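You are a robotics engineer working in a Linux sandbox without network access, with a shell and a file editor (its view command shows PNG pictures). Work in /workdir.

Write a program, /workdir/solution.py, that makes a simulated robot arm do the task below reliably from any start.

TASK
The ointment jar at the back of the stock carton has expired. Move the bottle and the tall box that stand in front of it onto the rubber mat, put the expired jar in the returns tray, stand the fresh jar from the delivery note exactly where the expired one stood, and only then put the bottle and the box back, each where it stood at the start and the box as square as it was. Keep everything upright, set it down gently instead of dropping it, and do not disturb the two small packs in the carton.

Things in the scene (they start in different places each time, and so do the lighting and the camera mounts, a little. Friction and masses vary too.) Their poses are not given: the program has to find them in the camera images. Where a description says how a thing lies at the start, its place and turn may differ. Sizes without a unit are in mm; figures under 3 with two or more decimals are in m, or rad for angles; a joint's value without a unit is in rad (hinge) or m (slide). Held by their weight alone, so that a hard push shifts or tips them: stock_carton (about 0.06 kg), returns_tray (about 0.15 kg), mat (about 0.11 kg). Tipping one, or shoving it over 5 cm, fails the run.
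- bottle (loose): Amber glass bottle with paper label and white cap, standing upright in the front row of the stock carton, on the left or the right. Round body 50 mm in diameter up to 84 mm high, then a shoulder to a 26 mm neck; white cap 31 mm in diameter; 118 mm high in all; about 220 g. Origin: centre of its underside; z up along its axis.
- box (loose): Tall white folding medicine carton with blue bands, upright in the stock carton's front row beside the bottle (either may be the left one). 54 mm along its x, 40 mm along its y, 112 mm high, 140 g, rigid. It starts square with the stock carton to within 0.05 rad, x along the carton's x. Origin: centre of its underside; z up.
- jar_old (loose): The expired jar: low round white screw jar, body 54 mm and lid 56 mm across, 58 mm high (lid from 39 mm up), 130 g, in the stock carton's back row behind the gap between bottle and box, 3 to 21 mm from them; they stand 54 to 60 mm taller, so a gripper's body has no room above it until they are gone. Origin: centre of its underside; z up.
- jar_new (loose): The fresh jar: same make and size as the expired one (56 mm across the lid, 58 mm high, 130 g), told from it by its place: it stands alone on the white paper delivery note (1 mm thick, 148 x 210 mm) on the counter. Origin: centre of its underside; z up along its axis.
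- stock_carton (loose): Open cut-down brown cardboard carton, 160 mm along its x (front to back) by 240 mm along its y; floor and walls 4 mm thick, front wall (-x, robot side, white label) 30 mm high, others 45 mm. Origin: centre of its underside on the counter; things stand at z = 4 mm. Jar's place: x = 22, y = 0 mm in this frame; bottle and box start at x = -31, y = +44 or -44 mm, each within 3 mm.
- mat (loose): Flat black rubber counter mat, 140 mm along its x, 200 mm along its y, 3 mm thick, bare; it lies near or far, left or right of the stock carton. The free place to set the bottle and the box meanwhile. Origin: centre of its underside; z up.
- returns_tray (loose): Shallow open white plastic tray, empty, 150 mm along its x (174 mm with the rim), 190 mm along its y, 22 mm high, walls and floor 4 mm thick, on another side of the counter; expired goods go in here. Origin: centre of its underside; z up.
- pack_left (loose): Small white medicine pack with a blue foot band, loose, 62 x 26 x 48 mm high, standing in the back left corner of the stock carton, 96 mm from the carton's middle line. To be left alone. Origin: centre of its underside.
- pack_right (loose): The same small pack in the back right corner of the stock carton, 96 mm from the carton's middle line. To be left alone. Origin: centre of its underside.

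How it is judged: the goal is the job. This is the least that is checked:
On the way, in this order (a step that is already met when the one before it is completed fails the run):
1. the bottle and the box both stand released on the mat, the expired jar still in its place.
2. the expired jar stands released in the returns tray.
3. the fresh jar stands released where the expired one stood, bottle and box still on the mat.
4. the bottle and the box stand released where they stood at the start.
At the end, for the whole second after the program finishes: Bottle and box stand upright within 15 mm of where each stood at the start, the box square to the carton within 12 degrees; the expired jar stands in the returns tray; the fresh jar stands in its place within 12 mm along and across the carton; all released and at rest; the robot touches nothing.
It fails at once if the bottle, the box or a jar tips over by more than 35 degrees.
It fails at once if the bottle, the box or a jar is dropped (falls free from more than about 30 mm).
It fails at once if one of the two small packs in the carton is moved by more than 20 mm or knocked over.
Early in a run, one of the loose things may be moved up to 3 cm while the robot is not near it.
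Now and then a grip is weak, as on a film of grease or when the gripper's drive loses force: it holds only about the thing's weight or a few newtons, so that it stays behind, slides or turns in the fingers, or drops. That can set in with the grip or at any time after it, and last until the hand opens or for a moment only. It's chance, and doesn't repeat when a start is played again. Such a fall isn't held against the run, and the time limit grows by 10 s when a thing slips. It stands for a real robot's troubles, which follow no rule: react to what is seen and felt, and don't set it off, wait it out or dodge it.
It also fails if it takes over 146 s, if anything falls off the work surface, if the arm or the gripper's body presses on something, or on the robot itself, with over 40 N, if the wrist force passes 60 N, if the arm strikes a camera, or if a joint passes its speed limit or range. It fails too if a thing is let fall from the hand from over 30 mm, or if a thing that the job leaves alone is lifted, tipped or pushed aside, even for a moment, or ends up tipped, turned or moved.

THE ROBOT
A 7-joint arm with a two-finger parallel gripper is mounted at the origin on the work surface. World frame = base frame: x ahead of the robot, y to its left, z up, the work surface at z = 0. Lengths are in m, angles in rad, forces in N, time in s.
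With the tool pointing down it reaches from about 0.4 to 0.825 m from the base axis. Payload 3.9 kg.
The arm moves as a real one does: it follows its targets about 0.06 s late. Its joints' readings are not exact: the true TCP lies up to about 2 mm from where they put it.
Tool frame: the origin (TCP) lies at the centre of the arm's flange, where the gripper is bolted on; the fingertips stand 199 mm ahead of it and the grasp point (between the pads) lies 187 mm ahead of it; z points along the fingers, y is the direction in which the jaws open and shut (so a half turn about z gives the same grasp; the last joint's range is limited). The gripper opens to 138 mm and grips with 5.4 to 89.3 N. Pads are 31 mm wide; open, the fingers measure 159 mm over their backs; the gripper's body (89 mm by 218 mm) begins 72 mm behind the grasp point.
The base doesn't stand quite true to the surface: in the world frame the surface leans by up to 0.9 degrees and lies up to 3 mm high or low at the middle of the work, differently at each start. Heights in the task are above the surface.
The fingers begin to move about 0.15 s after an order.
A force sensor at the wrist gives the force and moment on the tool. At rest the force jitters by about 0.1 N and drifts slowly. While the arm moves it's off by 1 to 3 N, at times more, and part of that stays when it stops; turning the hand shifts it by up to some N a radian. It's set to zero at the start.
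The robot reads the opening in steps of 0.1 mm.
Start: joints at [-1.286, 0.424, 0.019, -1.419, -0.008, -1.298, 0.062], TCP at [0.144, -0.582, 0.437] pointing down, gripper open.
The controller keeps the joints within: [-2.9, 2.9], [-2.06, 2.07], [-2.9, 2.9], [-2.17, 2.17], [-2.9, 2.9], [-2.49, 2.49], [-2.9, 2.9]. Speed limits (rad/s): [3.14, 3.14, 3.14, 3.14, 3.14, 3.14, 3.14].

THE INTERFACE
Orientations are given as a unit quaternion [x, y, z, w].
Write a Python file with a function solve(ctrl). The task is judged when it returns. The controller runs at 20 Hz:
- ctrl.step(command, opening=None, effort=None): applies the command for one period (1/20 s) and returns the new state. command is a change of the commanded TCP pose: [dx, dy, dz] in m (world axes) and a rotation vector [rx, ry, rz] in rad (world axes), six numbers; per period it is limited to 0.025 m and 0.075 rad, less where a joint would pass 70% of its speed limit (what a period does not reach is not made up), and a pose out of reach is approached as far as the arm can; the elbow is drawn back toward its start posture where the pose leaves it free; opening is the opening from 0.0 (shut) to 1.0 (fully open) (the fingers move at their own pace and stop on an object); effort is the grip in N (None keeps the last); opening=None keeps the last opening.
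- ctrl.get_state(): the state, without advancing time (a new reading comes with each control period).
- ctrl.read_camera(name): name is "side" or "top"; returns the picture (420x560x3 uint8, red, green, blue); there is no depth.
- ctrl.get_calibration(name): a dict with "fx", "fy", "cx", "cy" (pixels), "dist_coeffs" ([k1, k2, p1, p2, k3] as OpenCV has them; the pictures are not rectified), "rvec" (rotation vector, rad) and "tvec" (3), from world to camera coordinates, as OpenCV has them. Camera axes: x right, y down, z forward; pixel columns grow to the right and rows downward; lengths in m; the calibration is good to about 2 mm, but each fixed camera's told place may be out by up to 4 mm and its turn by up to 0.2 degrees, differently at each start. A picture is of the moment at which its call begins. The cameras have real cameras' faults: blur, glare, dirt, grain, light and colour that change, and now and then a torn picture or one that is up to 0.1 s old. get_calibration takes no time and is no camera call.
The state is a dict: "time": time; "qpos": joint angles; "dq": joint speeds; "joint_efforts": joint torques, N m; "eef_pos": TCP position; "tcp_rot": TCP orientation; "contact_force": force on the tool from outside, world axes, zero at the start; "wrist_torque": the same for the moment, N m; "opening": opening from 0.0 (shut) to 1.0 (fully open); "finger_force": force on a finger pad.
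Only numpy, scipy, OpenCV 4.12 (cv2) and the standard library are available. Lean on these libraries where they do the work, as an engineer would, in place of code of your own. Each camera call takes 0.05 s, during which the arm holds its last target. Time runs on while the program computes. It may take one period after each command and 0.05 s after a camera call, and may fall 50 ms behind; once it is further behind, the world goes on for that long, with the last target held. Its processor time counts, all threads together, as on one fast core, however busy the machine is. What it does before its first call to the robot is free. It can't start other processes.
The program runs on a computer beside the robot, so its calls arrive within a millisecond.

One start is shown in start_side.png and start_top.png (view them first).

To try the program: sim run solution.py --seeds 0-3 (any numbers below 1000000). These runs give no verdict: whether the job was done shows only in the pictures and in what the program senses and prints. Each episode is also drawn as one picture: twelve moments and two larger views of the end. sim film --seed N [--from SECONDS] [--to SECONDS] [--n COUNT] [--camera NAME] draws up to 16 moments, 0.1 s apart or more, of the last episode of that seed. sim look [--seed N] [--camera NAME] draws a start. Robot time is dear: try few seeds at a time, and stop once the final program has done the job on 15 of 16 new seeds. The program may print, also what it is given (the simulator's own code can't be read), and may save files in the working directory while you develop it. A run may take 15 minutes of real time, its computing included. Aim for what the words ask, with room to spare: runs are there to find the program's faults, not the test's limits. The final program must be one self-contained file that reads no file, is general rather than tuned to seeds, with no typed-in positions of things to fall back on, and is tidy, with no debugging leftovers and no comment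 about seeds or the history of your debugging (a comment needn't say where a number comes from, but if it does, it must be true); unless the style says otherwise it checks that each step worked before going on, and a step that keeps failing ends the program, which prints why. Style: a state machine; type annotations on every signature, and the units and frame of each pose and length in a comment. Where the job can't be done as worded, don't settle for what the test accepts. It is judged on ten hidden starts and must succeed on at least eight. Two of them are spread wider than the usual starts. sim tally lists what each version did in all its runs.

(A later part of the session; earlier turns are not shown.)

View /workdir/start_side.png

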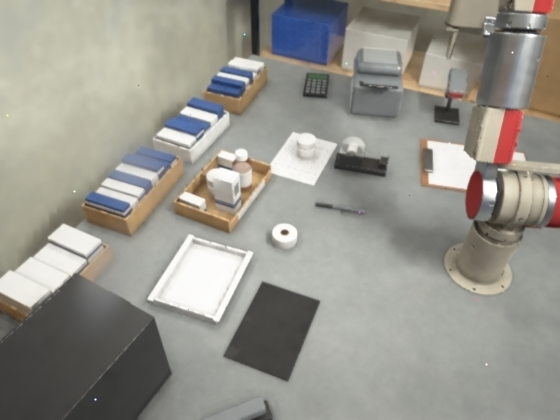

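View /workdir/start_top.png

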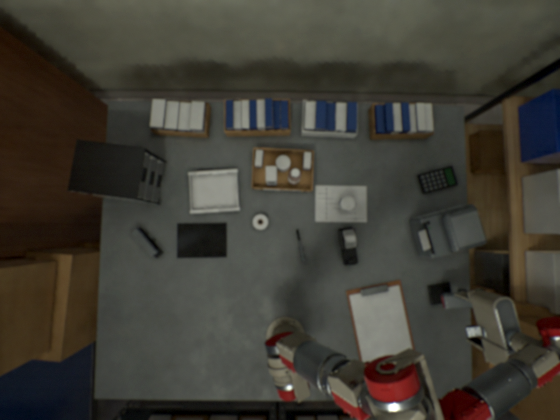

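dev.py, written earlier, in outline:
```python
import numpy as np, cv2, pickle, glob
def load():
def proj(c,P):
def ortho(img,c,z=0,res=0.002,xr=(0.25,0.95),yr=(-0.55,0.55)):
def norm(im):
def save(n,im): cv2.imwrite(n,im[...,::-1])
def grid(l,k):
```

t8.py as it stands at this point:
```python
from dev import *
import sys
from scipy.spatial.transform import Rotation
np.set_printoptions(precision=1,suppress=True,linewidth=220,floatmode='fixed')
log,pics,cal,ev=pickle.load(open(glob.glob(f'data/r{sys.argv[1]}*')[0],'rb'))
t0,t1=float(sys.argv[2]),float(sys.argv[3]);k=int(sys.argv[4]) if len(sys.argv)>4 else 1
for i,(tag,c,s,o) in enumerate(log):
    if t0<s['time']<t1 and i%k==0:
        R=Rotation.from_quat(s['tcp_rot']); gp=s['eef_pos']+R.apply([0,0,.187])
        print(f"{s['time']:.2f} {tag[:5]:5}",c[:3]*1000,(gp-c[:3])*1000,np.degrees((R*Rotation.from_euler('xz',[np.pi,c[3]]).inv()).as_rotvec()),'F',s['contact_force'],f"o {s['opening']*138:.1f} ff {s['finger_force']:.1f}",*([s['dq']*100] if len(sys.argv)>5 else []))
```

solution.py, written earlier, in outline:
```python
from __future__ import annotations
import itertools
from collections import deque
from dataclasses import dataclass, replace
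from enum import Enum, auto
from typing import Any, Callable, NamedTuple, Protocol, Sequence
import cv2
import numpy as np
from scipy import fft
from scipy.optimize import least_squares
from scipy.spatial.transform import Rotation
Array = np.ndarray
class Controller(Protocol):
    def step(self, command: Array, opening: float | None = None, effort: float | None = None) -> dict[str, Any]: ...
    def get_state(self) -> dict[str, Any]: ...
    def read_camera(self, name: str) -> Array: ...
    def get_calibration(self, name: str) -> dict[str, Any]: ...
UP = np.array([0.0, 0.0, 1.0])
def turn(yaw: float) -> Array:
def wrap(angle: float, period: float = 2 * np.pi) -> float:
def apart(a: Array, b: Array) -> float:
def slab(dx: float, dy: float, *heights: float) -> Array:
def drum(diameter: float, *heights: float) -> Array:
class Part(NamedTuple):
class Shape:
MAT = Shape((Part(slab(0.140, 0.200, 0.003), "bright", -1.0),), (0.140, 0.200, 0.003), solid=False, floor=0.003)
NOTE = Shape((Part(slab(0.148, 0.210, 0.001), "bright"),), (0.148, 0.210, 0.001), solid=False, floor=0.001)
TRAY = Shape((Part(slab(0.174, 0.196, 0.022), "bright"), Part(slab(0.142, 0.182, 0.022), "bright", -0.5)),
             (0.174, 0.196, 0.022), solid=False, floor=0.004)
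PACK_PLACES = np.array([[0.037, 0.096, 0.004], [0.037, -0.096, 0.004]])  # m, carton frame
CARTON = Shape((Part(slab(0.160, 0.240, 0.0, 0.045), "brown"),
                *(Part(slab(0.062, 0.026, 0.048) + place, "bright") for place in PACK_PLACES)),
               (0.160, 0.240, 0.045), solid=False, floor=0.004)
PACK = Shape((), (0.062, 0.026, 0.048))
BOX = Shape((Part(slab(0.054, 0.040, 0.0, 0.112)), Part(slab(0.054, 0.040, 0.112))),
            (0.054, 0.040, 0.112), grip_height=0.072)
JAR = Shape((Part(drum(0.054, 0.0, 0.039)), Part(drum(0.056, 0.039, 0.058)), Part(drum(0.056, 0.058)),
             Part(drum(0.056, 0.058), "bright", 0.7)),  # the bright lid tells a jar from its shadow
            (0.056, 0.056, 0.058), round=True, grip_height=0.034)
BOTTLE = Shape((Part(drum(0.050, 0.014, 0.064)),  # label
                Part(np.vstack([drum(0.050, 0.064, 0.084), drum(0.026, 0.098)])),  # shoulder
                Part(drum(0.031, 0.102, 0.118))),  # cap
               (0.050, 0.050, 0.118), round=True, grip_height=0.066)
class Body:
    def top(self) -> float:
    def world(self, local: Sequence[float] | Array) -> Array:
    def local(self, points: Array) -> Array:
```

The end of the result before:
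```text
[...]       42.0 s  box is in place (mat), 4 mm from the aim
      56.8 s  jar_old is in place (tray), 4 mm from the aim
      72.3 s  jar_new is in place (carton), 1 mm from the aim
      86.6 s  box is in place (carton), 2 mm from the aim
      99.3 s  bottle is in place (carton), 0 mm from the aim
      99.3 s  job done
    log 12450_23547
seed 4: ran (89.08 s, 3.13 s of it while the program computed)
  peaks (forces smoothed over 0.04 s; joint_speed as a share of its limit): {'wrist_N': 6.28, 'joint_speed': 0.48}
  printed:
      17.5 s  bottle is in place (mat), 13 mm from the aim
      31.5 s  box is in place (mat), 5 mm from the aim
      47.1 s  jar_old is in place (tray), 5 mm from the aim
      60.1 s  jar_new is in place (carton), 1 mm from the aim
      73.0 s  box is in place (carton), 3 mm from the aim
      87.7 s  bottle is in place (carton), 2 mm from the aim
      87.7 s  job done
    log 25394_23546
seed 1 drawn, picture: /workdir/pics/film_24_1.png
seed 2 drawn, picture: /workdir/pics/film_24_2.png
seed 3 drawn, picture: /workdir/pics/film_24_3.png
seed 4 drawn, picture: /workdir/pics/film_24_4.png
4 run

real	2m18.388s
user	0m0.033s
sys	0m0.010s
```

```bash
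cd /workdir; cat > ev.py <<'E'
from dev import *
import sys
np.set_printoptions(precision=1,suppress=True,linewidth=220,floatmode='fixed')
for key in sys.argv[1:]:
    log,pics,cal,ev=pickle.load(open(sorted(glob.glob(f'data/r{key}*'))[-1],'rb'))
    print('==',key); last=None;pl=None
    for t,n,thing,B,plan,pose in ev:
        if n=='survey': print({k:(b[0][:2]*1000).round().tolist() for k,b in B.items()}); last=B
        if n=='grasp': g=(pose-plan[0])*1000; print(f"{t:6.1f} {thing:8} grasp err",g[:3],f"yaw {plan[0][3]:.2f}->{plan[1][3]:.2f}",end=' ')
        if n=='set_down': pl=(pose-plan[1])*1000; print('| down err',pl[:3],end=' ')
        if n=='inspect':
            print('| seen-aim',(B[thing][0]-plan[1][:3])[:2]*1000,f"s={B[thing][2]:.2f} min s={min(b[2] for b in B.values()):.2f}",{k:((b[0]-last[k][0])[:2]*1000).round().tolist() for k,b in B.items() if k!=thing and np.linalg.norm(b[0]-last[k][0])>.0025}); last=B
E
python3 ev.py 55952 54344 12450 25394
```

View /workdir/pics/film_24_1.png

```text
== 55952
{'carton': [644.0, -32.0], 'mat': [570.0, 235.0], 'tray': [355.0, -345.0], 'note': [555.0, -375.0], 'bottle': [602.0, 10.0], 'box': [619.0, -81.0], 'jar_old': [663.0, -26.0], 'jar_new': [553.0, -349.0]}
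   8.1 bottle   grasp err [-1.6 -1.0 -0.5] yaw 0.18->1.76 | down err [ 2.6  0.7 -0.1] | seen-aim [-0.5  8.3] s=0.84 min s=0.63 {'mat': [-9.0, -19.0]}
  25.2 bottle   grasp err [2.4 0.6 0.8] yaw 1.76->1.76 | down err [ 0.9 -0.2  0.8] | seen-aim [-1.2  0.0] s=0.86 min s=0.64 {}
  38.3 box      grasp err [ 1.5 -3.1  0.3] yaw 0.23->1.55 | down err [1.6 0.0 1.1] | seen-aim [-0.7  6.7] s=1.01 min s=0.62 {}
  52.7 jar_old  grasp err [ 0.1 -1.5  0.2] yaw 0.18->0.18 | down err [ 0.6 -0.4  4.0] | seen-aim [2.5 8.4] s=0.63 min s=0.63 {}
  65.9 jar_new  grasp err [ 0.9 -0.8 -0.3] yaw 0.18->0.18 | down err [ 0.5 -0.2 -1.8] | seen-aim [-3.0  7.7] s=0.94 min s=0.63 {}
  79.5 jar_new  grasp err [-1.0 -2.4 -0.7] yaw 0.18->0.18 | down err [ 0.6 -0.2 -0.7] | seen-aim [-0.5  8.4] s=0.95 min s=0.63 {}
  91.8 jar_new  grasp err [-1.1 -2.4 -0.8] yaw 0.18->0.18 | down err [ 0.6 -0.1 -0.9] | seen-aim [0.5 8.9] s=0.95 min s=0.62 {}
 104.2 jar_new  grasp err [-1.1 -2.5 -0.8] yaw 0.18->0.18 | down err [ 0.5 -1.2 -0.9] | seen-aim [0.0 7.7] s=0.96 min s=0.62 {}
== 54344
{'carton': [671.0, 90.0], 'mat': [684.0, -211.0], 'tray': [465.0, -346.0], 'note': [420.0, 175.0], 'bottle': [632.0, 52.0], 'box': [648.0, 140.0], 'jar_old': [692.0, 87.0], 'jar_new': [422.0, 168.0]}
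   8.1 bottle   grasp err [-2.4 -0.6 -0.4] yaw -0.17->-0.17 | down err [-0.2 -0.7 -3.2] | seen-aim [3.5 1.8] s=0.88 min s=0.69 {'tray': [9.0, 27.0]}
  21.6 box      grasp err [-2.4 -1.8 -0.7] yaw -0.23->-1.64 | down err [-0.4 -0.6 -3.7] | seen-aim [5.5 6.0] s=0.91 min s=0.79 {}
  35.7 jar_old  grasp err [-2.3 -0.8 -1.1] yaw -0.17->-1.35 | down err [-0.1 -0.0 -5.8] | seen-aim [ 4.8 11.0] s=0.55 min s=0.55 {}
  49.4 jar_new  grasp err [-0.9 -0.3 -0.3] yaw 0.61->-0.17 | down err [0.1 0.4 0.1] | seen-aim [0.5 4.7] s=0.99 min s=0.55 {}
  62.7 box      grasp err [-0.1  0.6 -2.5] yaw -1.64->-0.23 | down err [0.8 0.5 0.4] | seen-aim [10.1  1.3] s=0.77 min s=0.55 {'jar_new': [3.0, -2.0]}
  76.4 box      grasp err [-2.3 -2.6 -0.7] yaw -0.22->-0.23 | down err [ 0.1  0.0 -0.7] | seen-aim [3.5 3.7] s=0.76 min s=0.55 {'jar_new': [-7.0, 1.0]}
  88.3 bottle   grasp err [-0.9 -1.5  0.2] yaw -0.17->-0.17 | down err [ 0.0 -0.1  3.1] | seen-aim [0.5 0.2] s=0.55 min s=0.55 {}
== 12450
{'carton': [598.0, 32.0], 'mat': [556.0, -292.0], 'tray': [304.0, 304.0], 'note': [533.0, 284.0], 'bottle': [573.0, -16.0], 'box': [556.0, 71.0], 'jar_old': [620.0, 36.0], 'jar_new': [524.0, 300.0]}
   7.9 bottle   grasp err [-2.3  0.1 -0.8] yaw 0.15->-1.42 | down err [ 0.1 -0.1 -1.9] | seen-aim [ 1.5 -6.2] s=0.75 min s=0.48 {'mat': [-20.0, 0.0]}
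  20.1 bottle   grasp err [-0.6 -0.1  0.1] yaw -1.42->-1.42 | down err [ 0.0 -0.1 -0.3] | seen-aim [0.7 0.5] s=0.76 min s=0.48 {}
  31.9 box      grasp err [-0.8  0.6 -0.5] yaw 0.09->1.55 | down err [ 0.2  0.9 -2.2] | seen-aim [0.7 3.5] s=0.90 min s=0.48 {}
  46.6 jar_old  grasp err [-1.2  0.4 -0.9] yaw 0.15->1.33 | down err [ 0.4  1.2 -4.6] | seen-aim [0.0 3.7] s=0.45 min s=0.45 {}
  63.4 jar_new  grasp err [0.3 1.0 0.1] yaw 1.33->0.15 | down err [0.1 1.0 0.6] | seen-aim [-0.7  0.0] s=1.04 min s=0.45 {}
  77.8 box      grasp err [-0.7  1.3 -0.8] yaw 1.57->0.09 | down err [0.2 0.7 0.7] | seen-aim [-2.3 -0.7] s=0.73 min s=0.45 {}
  90.3 bottle   grasp err [-0.9  1.1 -3.0] yaw -1.42->0.15 | down err [ 1.1  0.5 -1.4] | seen-aim [0.0 0.5] s=0.73 min s=0.45 {}
== 25394
{'carton': [677.0, -40.0], 'mat': [570.0, -371.0], 'tray': [521.0, 225.0], 'note': [486.0, -155.0], 'bottle': [640.0, -78.0], 'box': [656.0, 7.0], 'jar_old': [701.0, -45.0], 'jar_new': [474.0, -131.0]}
   9.2 bottle   grasp err [0.8 1.1 0.6] yaw -0.17->-1.74 | down err [1.0 0.6 2.5] | seen-aim [ 0.2 -0.0] s=0.65 min s=0.60 {'mat': [-8.0, 11.0]}
  23.4 box      grasp err [1.0 0.8 0.4] yaw -0.17->-0.05 | down err [0.8 0.7 2.6] | seen-aim [ 0.3 -0.5] s=0.85 min s=0.56 {'mat': [-1.0, 4.0]}
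  36.5 jar_old  grasp err [-0.8 -1.1 -0.9] yaw -0.17->1.40 | down err [ 1.9  0.7 -0.1] | seen-aim [-0.7  4.8] s=0.71 min s=0.56 {}
  51.4 jar_new  grasp err [ 0.2 -0.4  0.2] yaw -0.17->-0.17 | down err [ 0.8 -0.8 -1.7] | seen-aim [0.5 0.7] s=0.99 min s=0.67 {}
  64.1 box      grasp err [-0.6  0.4 -0.6] yaw -0.01->-0.17 | down err [ 0.7 -0.2 -2.8] | seen-aim [2.3 1.2] s=0.70 min s=0.65 {}
  76.7 bottle   grasp err [-0.1 -0.1 -3.1] yaw -1.74->-0.17 | down err [ 1.6 -0.3 -5.2] | seen-aim [-1.3 -1.2] s=0.62 min s=0.62 {}
```

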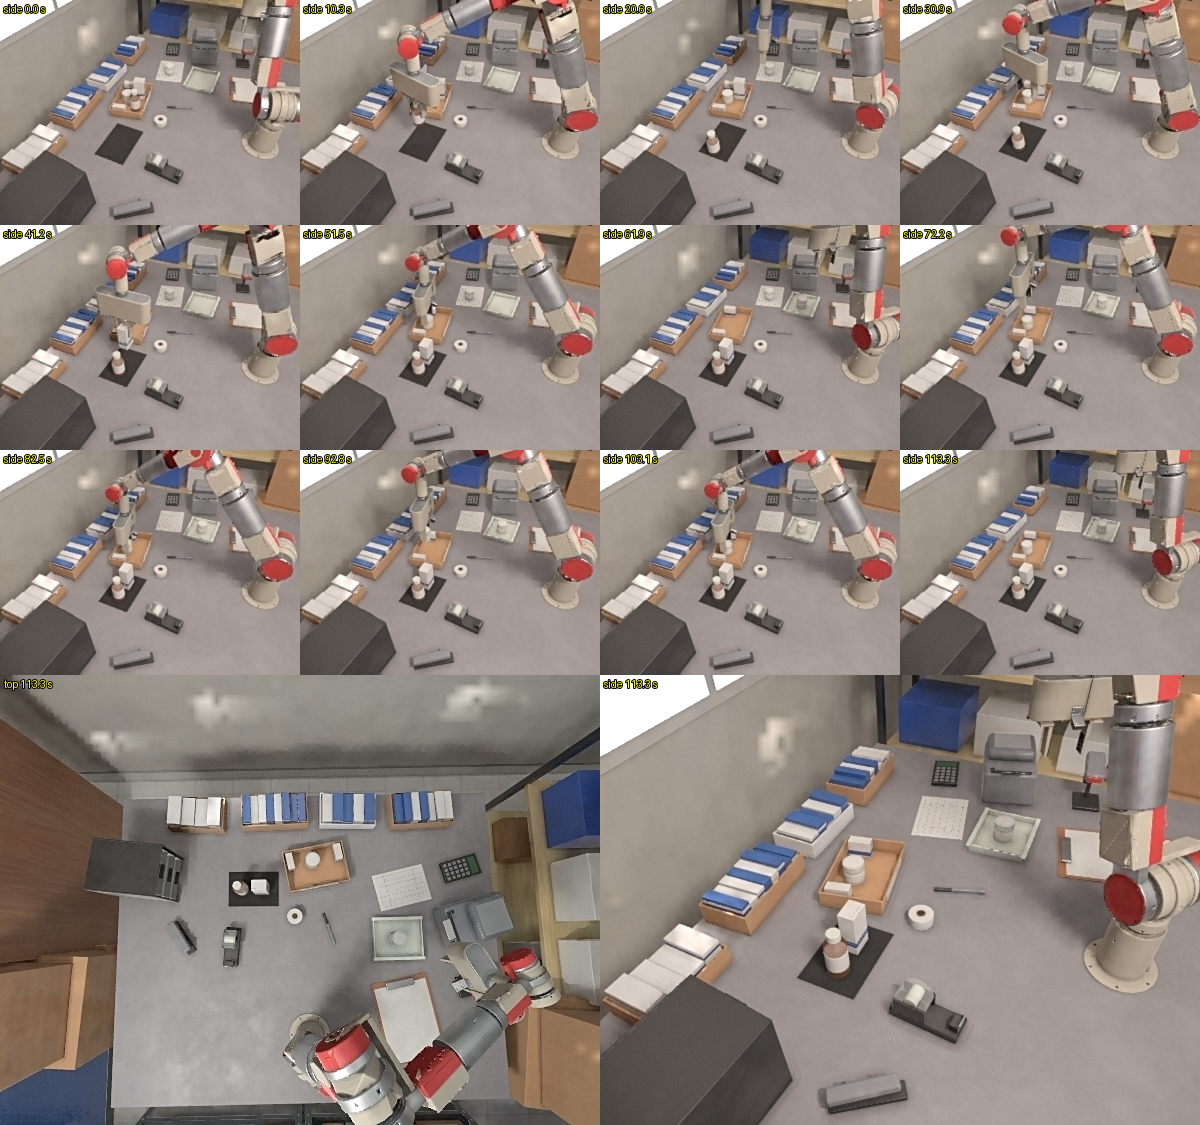

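```bash
cd /workdir; cat >> dev.py <<'E'
def views(pic):
    import solution as S
    out=[]
    for rot,pos,im in pic[2]:
        n='top' if pos[2]>1.05 else 'side'
        c=S.Camera(load.cal[n]); c.rot,c.pos=rot,pos
        out.append(S.View(c,[im.astype(np.float32)]*3))
    return out
def run(key):
    r=pickle.load(open(sorted(glob.glob(f'/workdir/data/r{key}*'))[-1],'rb')); load.cal=r[2]; return r
E
cat > slips.py <<'E'
from dev import *
import sys,itertools
for key in sys.argv[1:]:
    log,pics,cal,ev=run(key)
    for held,g in itertools.groupby(log,key=lambda l:l[0] in('carry','set_down')):
        g=list(g)
        if held:
            o=np.array([l[2]['opening']*138 for l in g]);f=np.array([l[2]['finger_force'] for l in g]); fz=np.array([l[2]['contact_force'][2] for l in g])
            if np.ptp(o)>.35 or f.min()<17 or abs(g[-1][2]['eef_pos'][2]-.187-.05)>.04: print(key,f"t {g[0][2]['time']:.1f}-{g[-1][2]['time']:.1f} o {o.min():.1f}-{o.max():.1f} ff {f.min():.1f}-{f.max():.1f} endz {g[-1][2]['eef_pos'][2]-.187:.3f}")
E
python3 slips.py 55952 54344 12450 25394; cat > t10.py <<'E'
from dev import *
import solution as S
for key in '55952 54344 12450 25394'.split():
    log,pics,cal,ev=run(key); sc=S.Scene(); sc.stations={k:S.Body(S.STATIONS[k][0],*ev[0][3][k]) for k in S.STATIONS}
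    for p in pics[1:3]:
        V=views(p); print(key,round(p[0],1),p[1],{k:(((n:=sc.follow(V,k,b)).pos-b.pos)[:2].round(3).tolist(),round(n.score,2)) for k,b in sc.stations.items()})
E
python3 t10.py; python3 t8.py 25394 74 81 1 | cut -c1-120
```

```text
55952 3.9 approach {'carton': ([-0.001, 0.0], 0.74), 'mat': ([-0.0, -0.0], 1.28), 'tray': ([0.001, -0.0], 0.68), 'note': ([0.0, -0.0], 1.32)}
55952 18.2 inspect {'carton': ([0.0, 0.0], 0.92), 'mat': ([-0.009, -0.019], 1.1), 'tray': ([0.0, 0.0], 0.75), 'note': ([0.0, 0.0], 1.28)}
54344 4.0 approach {'carton': ([0.0, 0.0], 0.82), 'mat': ([-0.0, 0.0], 1.15), 'tray': ([0.01, 0.028], 0.75), 'note': ([-0.0, 0.0], 1.26)}
54344 16.1 inspect {'carton': ([0.0, 0.0], 0.89), 'mat': ([0.0, 0.0], 1.09), 'tray': ([0.009, 0.027], 0.83), 'note': ([-0.0, 0.0], 1.23)}
12450 3.8 approach {'carton': ([0.0, 0.0], 0.86), 'mat': ([0.0, 0.0], 1.31), 'tray': ([-0.0, 0.0], 0.74), 'note': ([0.0, 0.0], 1.33)}
12450 15.6 inspect {'carton': ([-0.0, 0.0], 0.95), 'mat': ([-0.019, 0.0], 1.09), 'tray': ([0.0, 0.0], 0.75), 'note': ([0.0, 0.0], 1.26)}
25394 3.9 approach {'carton': ([-0.003, 0.001], 0.67), 'mat': ([0.0, 0.001], 1.22), 'tray': ([-0.0, 0.0], 0.68), 'note': ([0.0, 0.0], 1.19)}
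25394 16.8 inspect {'carton': ([-0.0, 0.0], 0.84), 'mat': ([-0.008, 0.011], 1.02), 'tray': ([0.0, 0.0], 0.72), 'note': ([0.0, 0.0], 1.21)}
74.03 appro [ 519.4 -429.5  190.8] [ 2.1  6.2 -1.2] [-0.1  0.1  0.3] F [ 1.1  1.8 -1.2] o 80.0 ff 0.0
74.08 appro [ 531.1 -426.6  188.2] [ 2.7  6.7 -1.3] [-0.0  0.1  0.3] F [ 1.5  0.4 -0.6] o 80.0 ff 0.0
74.12 appro [ 541.2 -423.9  186.0] [ 1.9  6.1 -1.3] [-0.0  0.1  0.2] F [ 0.1 -0.3 -0.3] o 80.0 ff 0.0
74.17 appro [ 549.7 -421.5  184.2] [ 1.9  6.2 -1.3] [0.0 0.1 0.2] F [ 0.2 -0.0  0.5] o 80.0 ff 0.0
74.22 appro [ 556.6 -419.4  182.7] [ 2.4  6.9 -1.4] [ 0.1 -0.0  0.2] F [1.0 0.4 0.3] o 80.0 ff 0.0
74.28 appro [ 562.0 -417.7  181.5] [ 2.8  7.4 -1.5] [ 0.1 -0.0  0.2] F [1.3 1.1 0.2] o 80.0 ff 0.0
74.33 appro [ 565.8 -416.4  180.7] [ 2.7  7.4 -1.5] [ 0.1 -0.0  0.2] F [ 0.2  0.5 -0.5] o 80.0 ff 0.0
74.38 appro [ 568.0 -415.5  180.2] [ 2.6  7.1 -1.3] [0.1 0.0 0.3] F [ 0.5  0.4 -0.5] o 80.0 ff 0.0
74.58 grasp [ 568.8 -415.3  180.0] [1.7 2.9 0.2] [-0.0  0.0  0.1] F [-0.2 -0.2 -0.8] o 80.0 ff 0.0
74.62 grasp [ 568.8 -415.3  180.0] [1.1 1.8 0.1] [-0.0  0.0  0.0] F [-0.0  0.5 -0.1] o 80.0 ff 0.0
74.67 grasp [ 568.8 -415.3  180.0] [ 0.6  0.7 -0.2] [-0.0  0.0 -0.0] F [ 0.3  0.4 -0.2] o 80.0 ff 0.0
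74.72 grasp [ 568.8 -415.3  180.0] [-0.1 -0.4 -0.6] [-0.0  0.1 -0.1] F [-0.3  0.5 -0.6] o 80.0 ff 0.0
74.78 grasp [ 568.8 -415.3  180.0] [-0.7 -1.7 -0.8] [-0.0  0.1 -0.2] F [-0.3  0.3  0.0] o 80.0 ff 0.0
74.83 grasp [ 568.8 -415.3  179.4] [-1.5 -3.1 -0.5] [ 0.0  0.1 -0.3] F [-0.4  0.5 -0.1] o 80.0 ff 0.0
74.88 grasp [ 568.8 -415.3  177.7] [-2.1 -4.7  1.0] [ 0.0  0.1 -0.5] F [ 0.0  0.5 -0.6] o 80.0 ff 0.0
74.92 grasp [ 568.8 -415.3  174.7] [-2.4 -6.7  3.3] [-0.2 -0.0 -0.5] F [-1.0 -1.6 -0.2] o 80.0 ff 0.0
74.97 grasp [ 568.8 -415.3  170.7] [-1.2 -6.6  4.7] [-0.3 -0.2 -0.5] F [-0.4 -0.4  1.2] o 80.0 ff 0.0
75.03 grasp [ 568.8 -415.3  165.4] [ 0.4 -4.9  4.1] [-0.2 -0.3 -0.3] F [-0.0  1.3  0.0] o 80.0 ff 0.0
75.08 grasp [ 568.8 -415.3  159.6] [ 0.9 -3.2  2.8] [-0.1 -0.2 -0.2] F [ 0.2  0.5 -0.7] o 80.0 ff 0.0
75.12 grasp [ 568.8 -415.3  153.7] [ 1.0 -1.7  1.9] [-0.1 -0.1 -0.1] F [-0.6 -0.0 -0.7] o 80.0 ff 0.0
75.17 grasp [ 568.8 -415.3  147.9] [ 0.9 -0.7  1.4] [-0.0 -0.1 -0.1] F [-0.6 -0.8 -0.7] o 80.0 ff 0.0
75.22 grasp [ 568.8 -415.3  142.0] [ 0.9 -0.1  1.0] [ 0.0 -0.0 -0.0] F [-0.8  0.1 -0.7] o 80.0 ff 0.0
75.28 grasp [ 568.8 -415.3  136.2] [0.9 0.1 0.7] [0.0 0.0 0.0] F [ 0.4  0.1 -0.8] o 80.0 ff 0.0
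75.33 grasp [ 568.8 -415.3  130.3] [ 0.8 -0.0  0.5] [-0.0  0.0  0.0] F [-0.2  0.2 -1.4] o 80.0 ff 0.0
75.38 grasp [ 568.8 -415.3  124.5] [ 0.7 -0.1  0.4] [-0.0  0.0 -0.0] F [-0.6  0.0 -0.7] o 80.0 ff 0.0
75.42 grasp [ 568.8 -415.3  118.7] [ 0.6 -0.3  0.3] [-0.0  0.0 -0.0] F [-0.1 -0.2 -1.1] o 80.0 ff 0.0
75.47 grasp [ 568.8 -415.3  112.8] [ 0.3 -0.6  0.2] [-0.0  0.0 -0.0] F [-0.7 -0.1 -0.9] o 80.0 ff 0.0
75.53 grasp [ 568.8 -415.3  107.0] [ 0.1 -1.0  0.1] [-0.0  0.0 -0.1] F [-0.7  0.9  0.0] o 80.0 ff 0.0
75.58 grasp [ 568.8 -415.3  101.1] [-0.3 -1.5  0.1] [-0.0  0.0 -0.1] F [-0.6 -0.2  0.3] o 80.0 ff 0.0
75.62 grasp [ 568.8 -415.3   95.3] [-0.4 -1.5  0.1] [-0.0  0.0 -0.1] F [-0.4  0.1  0.1] o 80.0 ff 0.0
75.67 grasp [ 568.8 -415.3   89.4] [-0.1 -1.2  0.0] [-0.0  0.0 -0.1] F [-0.1 -0.4 -0.7] o 80.0 ff 0.0
75.72 grasp [ 568.8 -415.3   83.6] [ 0.1 -0.8  0.0] [-0.0  0.0 -0.1] F [-0.0  0.0 -0.3] o 80.0 ff 0.0
75.78 grasp [ 568.8 -415.3   78.3] [ 0.1 -0.6 -0.1] [ 0.0  0.0 -0.1] F [-0.4  0.0 -1.6] o 80.0 ff 0.0
75.83 grasp [ 568.8 -415.3   74.3] [-0.1 -0.4 -0.4] [ 0.0  0.1 -0.1] F [-0.3 -0.1 -1.4] o 80.0 ff 0.0
75.88 grasp [ 568.8 -415.3   71.3] [-0.0 -0.4 -0.4] [ 0.0  0.1 -0.1] F [-0.0  0.3 -1.0] o 80.0 ff 0.0
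75.92 grasp [ 568.8 -415.3   69.6] [ 0.1 -0.4 -0.3] [ 0.0  0.1 -0.0] F [-0.4 -0.2 -1.0] o 80.0 ff 0.0
75.97 grasp [ 568.8 -415.3   69.0] [ 0.2 -0.4 -0.2] [-0.0  0.0 -0.0] F [-0.3  0.4 -0.6] o 80.0 ff 0.0
76.03 grasp [ 568.8 -415.3   69.0] [ 0.4 -0.6 -0.2] [-0.0  0.0 -0.0] F [-0.2  0.1  0.1] o 80.0 ff 0.0
76.08 grasp [ 568.8 -415.3   69.0] [ 0.4 -0.7 -0.5] [-0.0  0.0 -0.0] F [-0.1 -0.1 -0.2] o 80.0 ff 0.0
76.12 grasp [ 568.8 -415.3   69.0] [ 0.2 -0.5 -0.9] [ 0.0  0.1 -0.0] F [ 0.0  0.2 -0.7] o 80.0 ff 0.0
76.17 grasp [ 568.8 -415.3   69.0] [ 0.2 -0.4 -1.1] [ 0.0  0.1 -0.0] F [-0.1  0.2 -0.5] o 80.0 ff 0.0
76.22 grasp [ 568.8 -415.3   69.0] [ 0.1 -0.3 -1.4] [ 0.0  0.1 -0.0] F [-0.0  0.1 -0.4] o 80.0 ff 0.0
76.28 grasp [ 568.8 -415.3   69.0] [-0.1 -0.2 -1.7] [ 0.1  0.1 -0.0] F [-0.2 -0.0 -0.5] o 80.0 ff 0.0
76.33 grasp [ 568.8 -415.3   69.0] [-0.0 -0.2 -2.0] [ 0.1  0.2 -0.0] F [-0.1  0.1 -0.4] o 77.0 ff 0.0
76.38 grasp [ 568.8 -415.3   69.0] [-0.0 -0.3 -2.2] [ 0.1  0.2 -0.0] F [ 0.1  0.2 -0.3] o 72.7 ff 0.0
76.42 grasp [ 568.8 -415.3   69.0] [-0.1 -0.2 -2.5] [ 0.1  0.2 -0.0] F [-0.1  0.1 -0.3] o 67.9 ff 0.0
76.47 grasp [ 568.8 -415.3   69.0] [-0.2 -0.2 -2.7] [ 0.1  0.2 -0.0] F [-0.3  0.1 -0.3] o 63.0 ff 0.0
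76.53 grasp [ 568.8 -415.3   69.0] [-0.2 -0.1 -2.9] [ 0.1  0.2 -0.0] F [-0.2  0.3 -0.3] o 58.1 ff 0.0
76.58 grasp [ 568.8 -415.3   69.0] [-0.3 -0.1 -3.2] [ 0.1  0.2 -0.0] F [-0.1  0.2 -0.2] o 53.0 ff 0.0
76.62 grasp [ 568.8 -415.3   69.0] [-0.1 -0.1 -3.2] [ 0.1  0.2 -0.0] F [ 0.0  0.1 -0.4] o 49.7 ff 20.0
76.67 grasp [ 568.8 -415.3   69.0] [-0.1 -0.1 -3.2] [ 0.1  0.2 -0.0] F [ 0.1 -0.0 -1.8] o 49.7 ff 20.0
76.72 grasp [ 568.8 -415.3   69.0] [-0.1 -0.1 -3.1] [ 0.1  0.2 -0.0] F [-0.1 -0.0 -3.0] o 49.7 ff 20.0
76.78 carry [ 568.8 -415.3   69.0] [-0.2  0.0 -2.9] [ 0.1  0.2 -0.0] F [-0.4  0.5 -3.5] o 49.7 ff 20.0
76.83 carry [ 568.8 -415.3   69.9] [-0.1  0.0 -2.8] [ 0.1  0.1 -0.0] F [-0.6  0.3 -3.9] o 49.7 ff 20.0
76.88 carry [ 568.8 -415.3   72.5] [-0.0 -0.0 -3.2] [ 0.0  0.1 -0.0] F [-0.4 -0.2 -3.8] o 49.7 ff 20.0
76.92 carry [ 568.8 -415.3   76.9] [-0.8  0.4 -3.9] [ 0.0  0.1 -0.0] F [ 1.2 -0.2 -3.5] o 49.7 ff 20.0
76.97 carry [ 568.8 -415.3   83.1] [-3.2  2.1 -4.7] [ 0.3  0.4 -0.0] F [-0.5  0.7 -4.5] o 49.7 ff 20.0
77.03 carry [ 568.8 -415.3   91.0] [-5.3  3.5 -4.6] [ 0.5  0.8 -0.1] F [-2.7  2.7 -4.1] o 49.7 ff 20.0
77.08 carry [ 568.8 -415.3   99.9] [-4.3  2.6 -3.7] [ 0.4  0.6 -0.1] F [ 0.7 -0.1 -3.2] o 49.7 ff 20.0
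77.12 carry [ 568.8 -415.3  108.7] [-2.4  1.2 -2.5] [ 0.1  0.3 -0.0] F [ 1.1  0.2 -2.2] o 49.7 ff 20.0
77.17 carry [ 568.8 -415.3  117.5] [-0.9  0.1 -1.9] [-0.0  0.0 -0.0] F [ 0.9 -0.7 -3.1] o 49.7 ff 20.0
77.22 carry [ 568.8 -415.3  126.3] [-1.1  0.4 -1.8] [ 0.0  0.1 -0.0] F [-0.4  0.2 -3.4] o 49.7 ff 20.0
77.28 carry [ 568.8 -415.3  135.1] [-1.7  0.8 -2.0] [ 0.1  0.2 -0.0] F [-0.6 -0.3 -2.8] o 49.7 ff 20.0
77.33 carry [ 568.8 -415.3  144.0] [-2.1  1.0 -2.1] [ 0.1  0.2 -0.0] F [ 0.2  0.5 -3.2] o 49.7 ff 20.0
77.38 carry [ 568.8 -415.3  151.9] [-2.2  1.0 -1.8] [ 0.1  0.2 -0.0] F [ 0.2  0.2 -2.9] o 49.7 ff 20.0
77.42 carry [ 568.8 -415.3  158.1] [-2.0  0.9 -1.0] [ 0.1  0.2 -0.0] F [-0.5 -0.3 -1.2] o 49.7 ff 20.0
77.47 carry [ 568.8 -415.3  162.5] [-1.7  0.6 -0.5] [ 0.1  0.2 -0.0] F [-0.5 -0.2 -1.1] o 49.7 ff 20.0
77.53 carry [ 568.8 -415.3  165.1] [-1.2  0.3 -0.2] [ 0.0  0.1 -0.0] F [-0.2 -0.2 -1.4] o 49.7 ff 20.0
77.58 carry [ 568.8 -415.3  166.0] [-0.8  0.2 -0.1] [ 0.0  0.1 -0.0] F [-0.0 -0.1 -1.8] o 49.7 ff 20.0
77.62 carry [ 568.9 -414.9  166.0] [-0.8 -0.0 -0.4] [ 0.0  0.1 -0.1] F [-0.3 -0.1 -3.1] o 49.7 ff 20.0
77.67 carry [ 569.2 -413.6  166.0] [-0.6 -0.5 -0.4] [ 0.0  0.1 -0.1] F [-0.7  0.0 -3.6] o 49.7 ff 20.0
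77.72 carry [ 569.6 -411.5  166.0] [ 0.1 -1.4  0.8] [ 0.0  0.1 -0.1] F [-0.4  0.5 -3.5] o 49.7 ff 20.0
77.78 carry [ 570.2 -408.6  166.0] [ 1.0 -3.2  2.3] [-0.2 -0.1 -0.2] F [-0.6 -0.4 -1.6] o 49.7 ff 20.0
77.83 carry [ 571.0 -404.9  166.0] [ 2.2 -4.8  2.8] [-0.4 -0.4 -0.2] F [-0.4 -0.7 -2.0] o 49.7 ff 20.0
77.88 carry [ 572.0 -400.3  166.0] [ 2.5 -4.8  2.5] [-0.4 -0.5 -0.2] F [ 0.4 -0.9 -1.4] o 49.7 ff 20.0
77.92 carry [ 573.1 -394.9  166.0] [ 1.4 -3.3  1.8] [-0.2 -0.3 -0.2] F [-0.2 -0.1 -3.4] o 49.7 ff 20.0
77.97 carry [ 574.4 -388.7  166.0] [ 0.4 -2.1  1.4] [-0.0 -0.1 -0.1] F [-0.1 -0.0 -3.6] o 49.7 ff 20.0
78.03 carry [ 575.9 -381.6  166.0] [-0.3 -1.4  1.4] [ 0.0  0.1 -0.1] F [-0.5  0.5 -2.9] o 49.7 ff 20.0
78.08 carry [ 577.6 -373.7  166.0] [-0.3 -1.6  1.5] [ 0.0  0.1 -0.1] F [-0.0 -0.0 -2.3] o 49.7 ff 20.0
78.12 carry [ 579.4 -365.0  166.0] [ 0.1 -1.9  1.6] [-0.0  0.0 -0.1] F [-0.5 -1.3 -2.4] o 49.7 ff 20.0
78.17 carry [ 581.5 -355.5  166.0] [ 0.3 -2.0  1.7] [-0.1 -0.0 -0.2] F [-0.0  0.0 -2.2] o 49.7 ff 20.0
78.22 carry [ 583.7 -345.1  166.0] [ 0.4 -2.0  1.8] [-0.1 -0.0 -0.2] F [-0.9 -0.0 -1.8] o 49.7 ff 20.0
78.28 carry [ 586.0 -333.8  166.0] [ 0.4 -2.0  1.9] [-0.1 -0.0 -0.2] F [-0.6  0.3 -2.1] o 49.7 ff 20.0
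78.33 carry [ 588.5 -322.2  166.0] [ 0.6 -1.8  2.0] [-0.0 -0.1 -0.2] F [-0.5 -0.3 -2.4] o 49.7 ff 20.0
78.38 carry [ 591.0 -310.6  166.0] [ 0.8 -1.4  2.1] [-0.0 -0.1 -0.2] F [-0.6  0.5 -4.6] o 49.7 ff 20.0
78.42 carry [ 593.4 -299.0  166.0] [ 1.0 -1.2  2.1] [-0.0 -0.1 -0.2] F [-0.5  1.9 -3.3] o 49.7 ff 20.0
78.47 carry [ 595.9 -287.3  166.0] [ 1.0 -1.2  2.2] [-0.0 -0.1 -0.2] F [ 0.2  0.3 -4.1] o 49.7 ff 20.0
78.53 carry [ 598.4 -275.7  166.0] [ 1.0 -1.2  2.2] [-0.0 -0.1 -0.2] F [ 0.1  0.6 -2.6] o 49.7 ff 20.0
78.58 carry [ 600.8 -264.1  166.0] [ 1.0 -1.3  2.3] [-0.0 -0.1 -0.2] F [-0.1 -0.5 -3.1] o 49.7 ff 20.0
78.62 carry [ 603.3 -252.4  166.0] [ 1.0 -1.2  2.3] [-0.0 -0.1 -0.2] F [ 0.3  0.3 -2.8] o 49.7 ff 20.0
78.67 carry [ 605.8 -240.8  166.0] [ 1.0 -1.2  2.4] [-0.0 -0.1 -0.2] F [ 0.4 -0.6 -3.1] o 49.7 ff 20.0
78.72 carry [ 608.2 -229.2  166.0] [ 1.1 -1.2  2.4] [-0.0 -0.1 -0.2] F [-1.1  0.1 -3.5] o 49.7 ff 20.0
78.78 carry [ 610.7 -217.5  166.0] [ 1.1 -1.2  2.4] [-0.0 -0.1 -0.2] F [-0.8 -0.6 -3.5] o 49.7 ff 20.0
78.83 carry [ 613.1 -205.9  166.0] [ 1.1 -1.2  2.4] [-0.0 -0.1 -0.2] F [ 0.5 -1.1 -4.6] o 49.7 ff 20.0
78.88 carry [ 615.6 -194.3  166.0] [ 1.1 -1.2  2.5] [-0.0 -0.1 -0.2] F [ 1.0 -0.6 -4.2] o 49.7 ff 20.0
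78.92 carry [ 618.1 -182.6  166.0] [ 1.1 -1.2  2.5] [-0.0 -0.1 -0.2] F [ 1.5  0.0 -2.9] o 49.7 ff 20.0
78.97 carry [ 620.5 -171.0  166.0] [ 1.1 -1.3  2.5] [-0.0 -0.1 -0.2] F [ 1.2  0.1 -2.5] o 49.7 ff 20.0
79.03 carry [ 623.0 -159.4  166.0] [ 1.1 -1.3  2.5] [-0.0 -0.1 -0.2] F [ 0.2  0.6 -3.1] o 49.7 ff 20.0
79.08 carry [ 625.4 -148.2  166.0] [ 1.2 -1.0  2.5] [-0.0 -0.1 -0.2] F [-0.1  1.0 -1.8] o 49.7 ff 20.0
79.12 carry [ 627.6 -137.8  166.0] [ 1.3 -0.3  2.5] [-0.0 -0.1 -0.1] F [ 0.7  0.9 -2.5] o 49.7 ff 20.0
79.17 carry [ 629.6 -128.2  166.0] [1.6 1.0 2.5] [-0.0 -0.1  0.0] F [ 0.8  0.7 -2.0] o 49.7 ff 20.0
79.22 carry [ 631.5 -119.5  166.0] [2.0 2.6 2.5] [-0.0 -0.2  0.2] F [ 1.1  1.1 -3.3] o 49.7 ff 20.0
79.28 carry [ 633.1 -111.6  166.0] [2.3 4.7 2.5] [-0.0 -0.2  0.4] F [ 1.0 -0.6 -3.5] o 49.7 ff 20.0
79.33 carry [ 634.6 -104.6  166.0] [2.8 6.9 2.6] [ 0.1 -0.2  0.5] F [ 0.5  0.7 -2.3] o 49.7 ff 20.0
79.38 carry [635.9 -98.3 166.0] [3.2 6.8 2.7] [ 0.1 -0.3  0.6] F [ 1.1  0.9 -2.2] o 49.7 ff 20.0
79.42 carry [637.1 -92.9 166.0] [3.3 5.8 2.8] [ 0.0 -0.4  0.5] F [ 1.1  0.1 -3.4] o 49.7 ff 20.0
79.47 carry [638.1 -88.4 166.0] [2.9 5.3 2.8] [-0.0 -0.4  0.5] F [ 0.7 -0.1 -3.2] o 49.7 ff 20.0
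79.53 carry [638.8 -84.6 166.0] [2.4 4.9 2.8] [-0.0 -0.4  0.4] F [ 1.1  0.1 -2.9] o 49.7 ff 20.0
79.58 carry [639.5 -81.7 166.0] [1.8 4.6 2.8] [-0.0 -0.3  0.4] F [ 0.8  0.1 -2.5] o 49.7 ff 20.0
79.62 carry [639.9 -79.6 166.0] [1.3 4.5 2.8] [-0.0 -0.3  0.5] F [ 0.8 -0.0 -2.7] o 49.7 ff 20.0
79.67 carry [640.2 -78.4 166.0] [1.0 4.3 2.8] [-0.1 -0.3  0.5] F [ 0.8  0.4 -3.2] o 49.7 ff 20.0
79.72 set_d [640.3 -78.0 166.0] [0.7 3.8 2.7] [-0.1 -0.3  0.5] F [ 0.8  0.2 -2.8] o 49.7 ff 20.0
79.78 set_d [640.3 -78.0 166.0] [-0.0  2.7  2.5] [-0.1 -0.2  0.4] F [ 0.7  0.2 -2.6] o 49.7 ff 20.0
79.83 set_d [640.3 -78.0 166.0] [-0.8  0.9  2.1] [-0.2 -0.1  0.3] F [ 0.6 -0.2 -2.4] o 49.7 ff 20.0
79.88 set_d [640.3 -78.0 166.0] [-1.9 -1.3  1.4] [-0.2  0.0  0.0] F [ 0.6 -0.1 -3.2] o 49.7 ff 20.0
79.92 set_d [640.3 -78.0 166.0] [-2.9 -3.8  0.8] [-0.3  0.2 -0.2] F [ 0.5 -0.2 -3.0] o 49.7 ff 20.0
79.97 set_d [640.3 -78.0 165.5] [-3.6 -6.7  0.8] [-0.4  0.3 -0.5] F [ 0.5 -2.1 -2.9] o 49.7 ff 20.0
80.03 set_d [640.3 -78.0 164.1] [-3.9 -8.1  0.9] [-0.3  0.3 -0.6] F [-0.1  0.5 -2.7] o 49.7 ff 20.0
80.08 set_d [640.3 -78.0 161.7] [-2.7 -9.8  1.1] [-0.2  0.2 -0.8] F [-0.2  0.2 -3.1] o 49.7 ff 20.0
80.12 set_d [640.3 -78.0 158.4] [ -0.6 -11.5   2.0] [-0.3 -0.0 -0.9] F [-0.1 -3.1 -2.7] o 49.7 ff 20.0
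80.17 set_d [640.3 -78.0 154.1] [  1.9 -10.1   3.4] [-0.2 -0.3 -0.8] F [ 0.8 -1.3 -1.0] o 49.7 ff 20.0
80.22 set_d [640.3 -78.0 149.3] [ 4.4 -7.0  3.5] [-0.1 -0.6 -0.6] F [ 0.6  0.0 -2.0] o 49.7 ff 20.0
80.28 set_d [640.3 -78.0 144.5] [ 5.3 -4.3  2.6] [-0.0 -0.7 -0.4] F [ 1.3  0.2 -2.5] o 49.7 ff 20.0
80.33 set_d [640.3 -78.0 139.7] [ 3.8 -1.7  1.8] [ 0.0 -0.5 -0.2] F [ 0.2  0.2 -2.8] o 49.7 ff 20.0
80.38 set_d [640.3 -78.0 134.9] [2.0 0.3 1.2] [ 0.0 -0.1  0.0] F [ 0.1 -0.4 -2.9] o 49.7 ff 20.0
80.42 set_d [640.3 -78.0 130.2] [0.5 2.1 0.7] [-0.0  0.1  0.2] F [-1.1 -0.3 -2.9] o 49.7 ff 20.0
80.47 set_d [640.3 -78.0 125.4] [0.9 3.6 0.4] [0.0 0.1 0.3] F [ 0.5 -0.1 -3.1] o 49.7 ff 20.0
80.53 set_d [640.3 -78.0 120.6] [1.5 5.3 0.4] [0.1 0.0 0.4] F [ 0.1  0.9 -3.1] o 49.7 ff 20.0
80.58 set_d [640.3 -78.0 115.8] [2.0 6.8 0.2] [ 0.2 -0.0  0.6] F [ 0.8 -0.2 -2.8] o 49.7 ff 20.0
80.62 set_d [640.3 -78.0 111.1] [2.2 8.1 0.1] [ 0.3 -0.0  0.7] F [ 0.0 -0.1 -3.0] o 49.7 ff 20.0
80.67 set_d [640.3 -78.0 106.3] [ 2.3  8.1 -0.1] [ 0.3 -0.1  0.6] F [ 1.0  1.3 -3.3] o 49.7 ff 20.0
80.72 set_d [640.3 -78.0 101.5] [ 2.0  6.0 -0.1] [ 0.2 -0.1  0.5] F [ 0.2 -0.2 -3.1] o 49.7 ff 20.0
80.78 set_d [640.3 -78.0  96.7] [ 1.4  3.3 -0.1] [ 0.1 -0.0  0.3] F [ 0.1 -0.5 -3.2] o 49.7 ff 20.0
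80.83 set_d [640.3 -78.0  91.9] [ 0.9  1.0 -0.1] [ 0.1 -0.0  0.1] F [-0.3 -0.3 -3.5] o 49.7 ff 20.0
80.88 set_d [640.3 -78.0  87.6] [ 0.4 -1.1 -0.2] [ 0.1  0.0 -0.1] F [ 0.2  0.1 -3.6] o 49.7 ff 20.0
80.92 set_d [640.3 -78.0  84.3] [-0.1 -3.3 -0.4] [ 0.1  0.0 -0.3] F [-0.2  0.1 -3.4] o 49.7 ff 20.0
80.97 set_d [640.3 -78.0  81.9] [-0.4 -5.4 -0.4] [ 0.0  0.1 -0.5] F [-0.1  0.2 -3.4] o 49.7 ff 20.0
```

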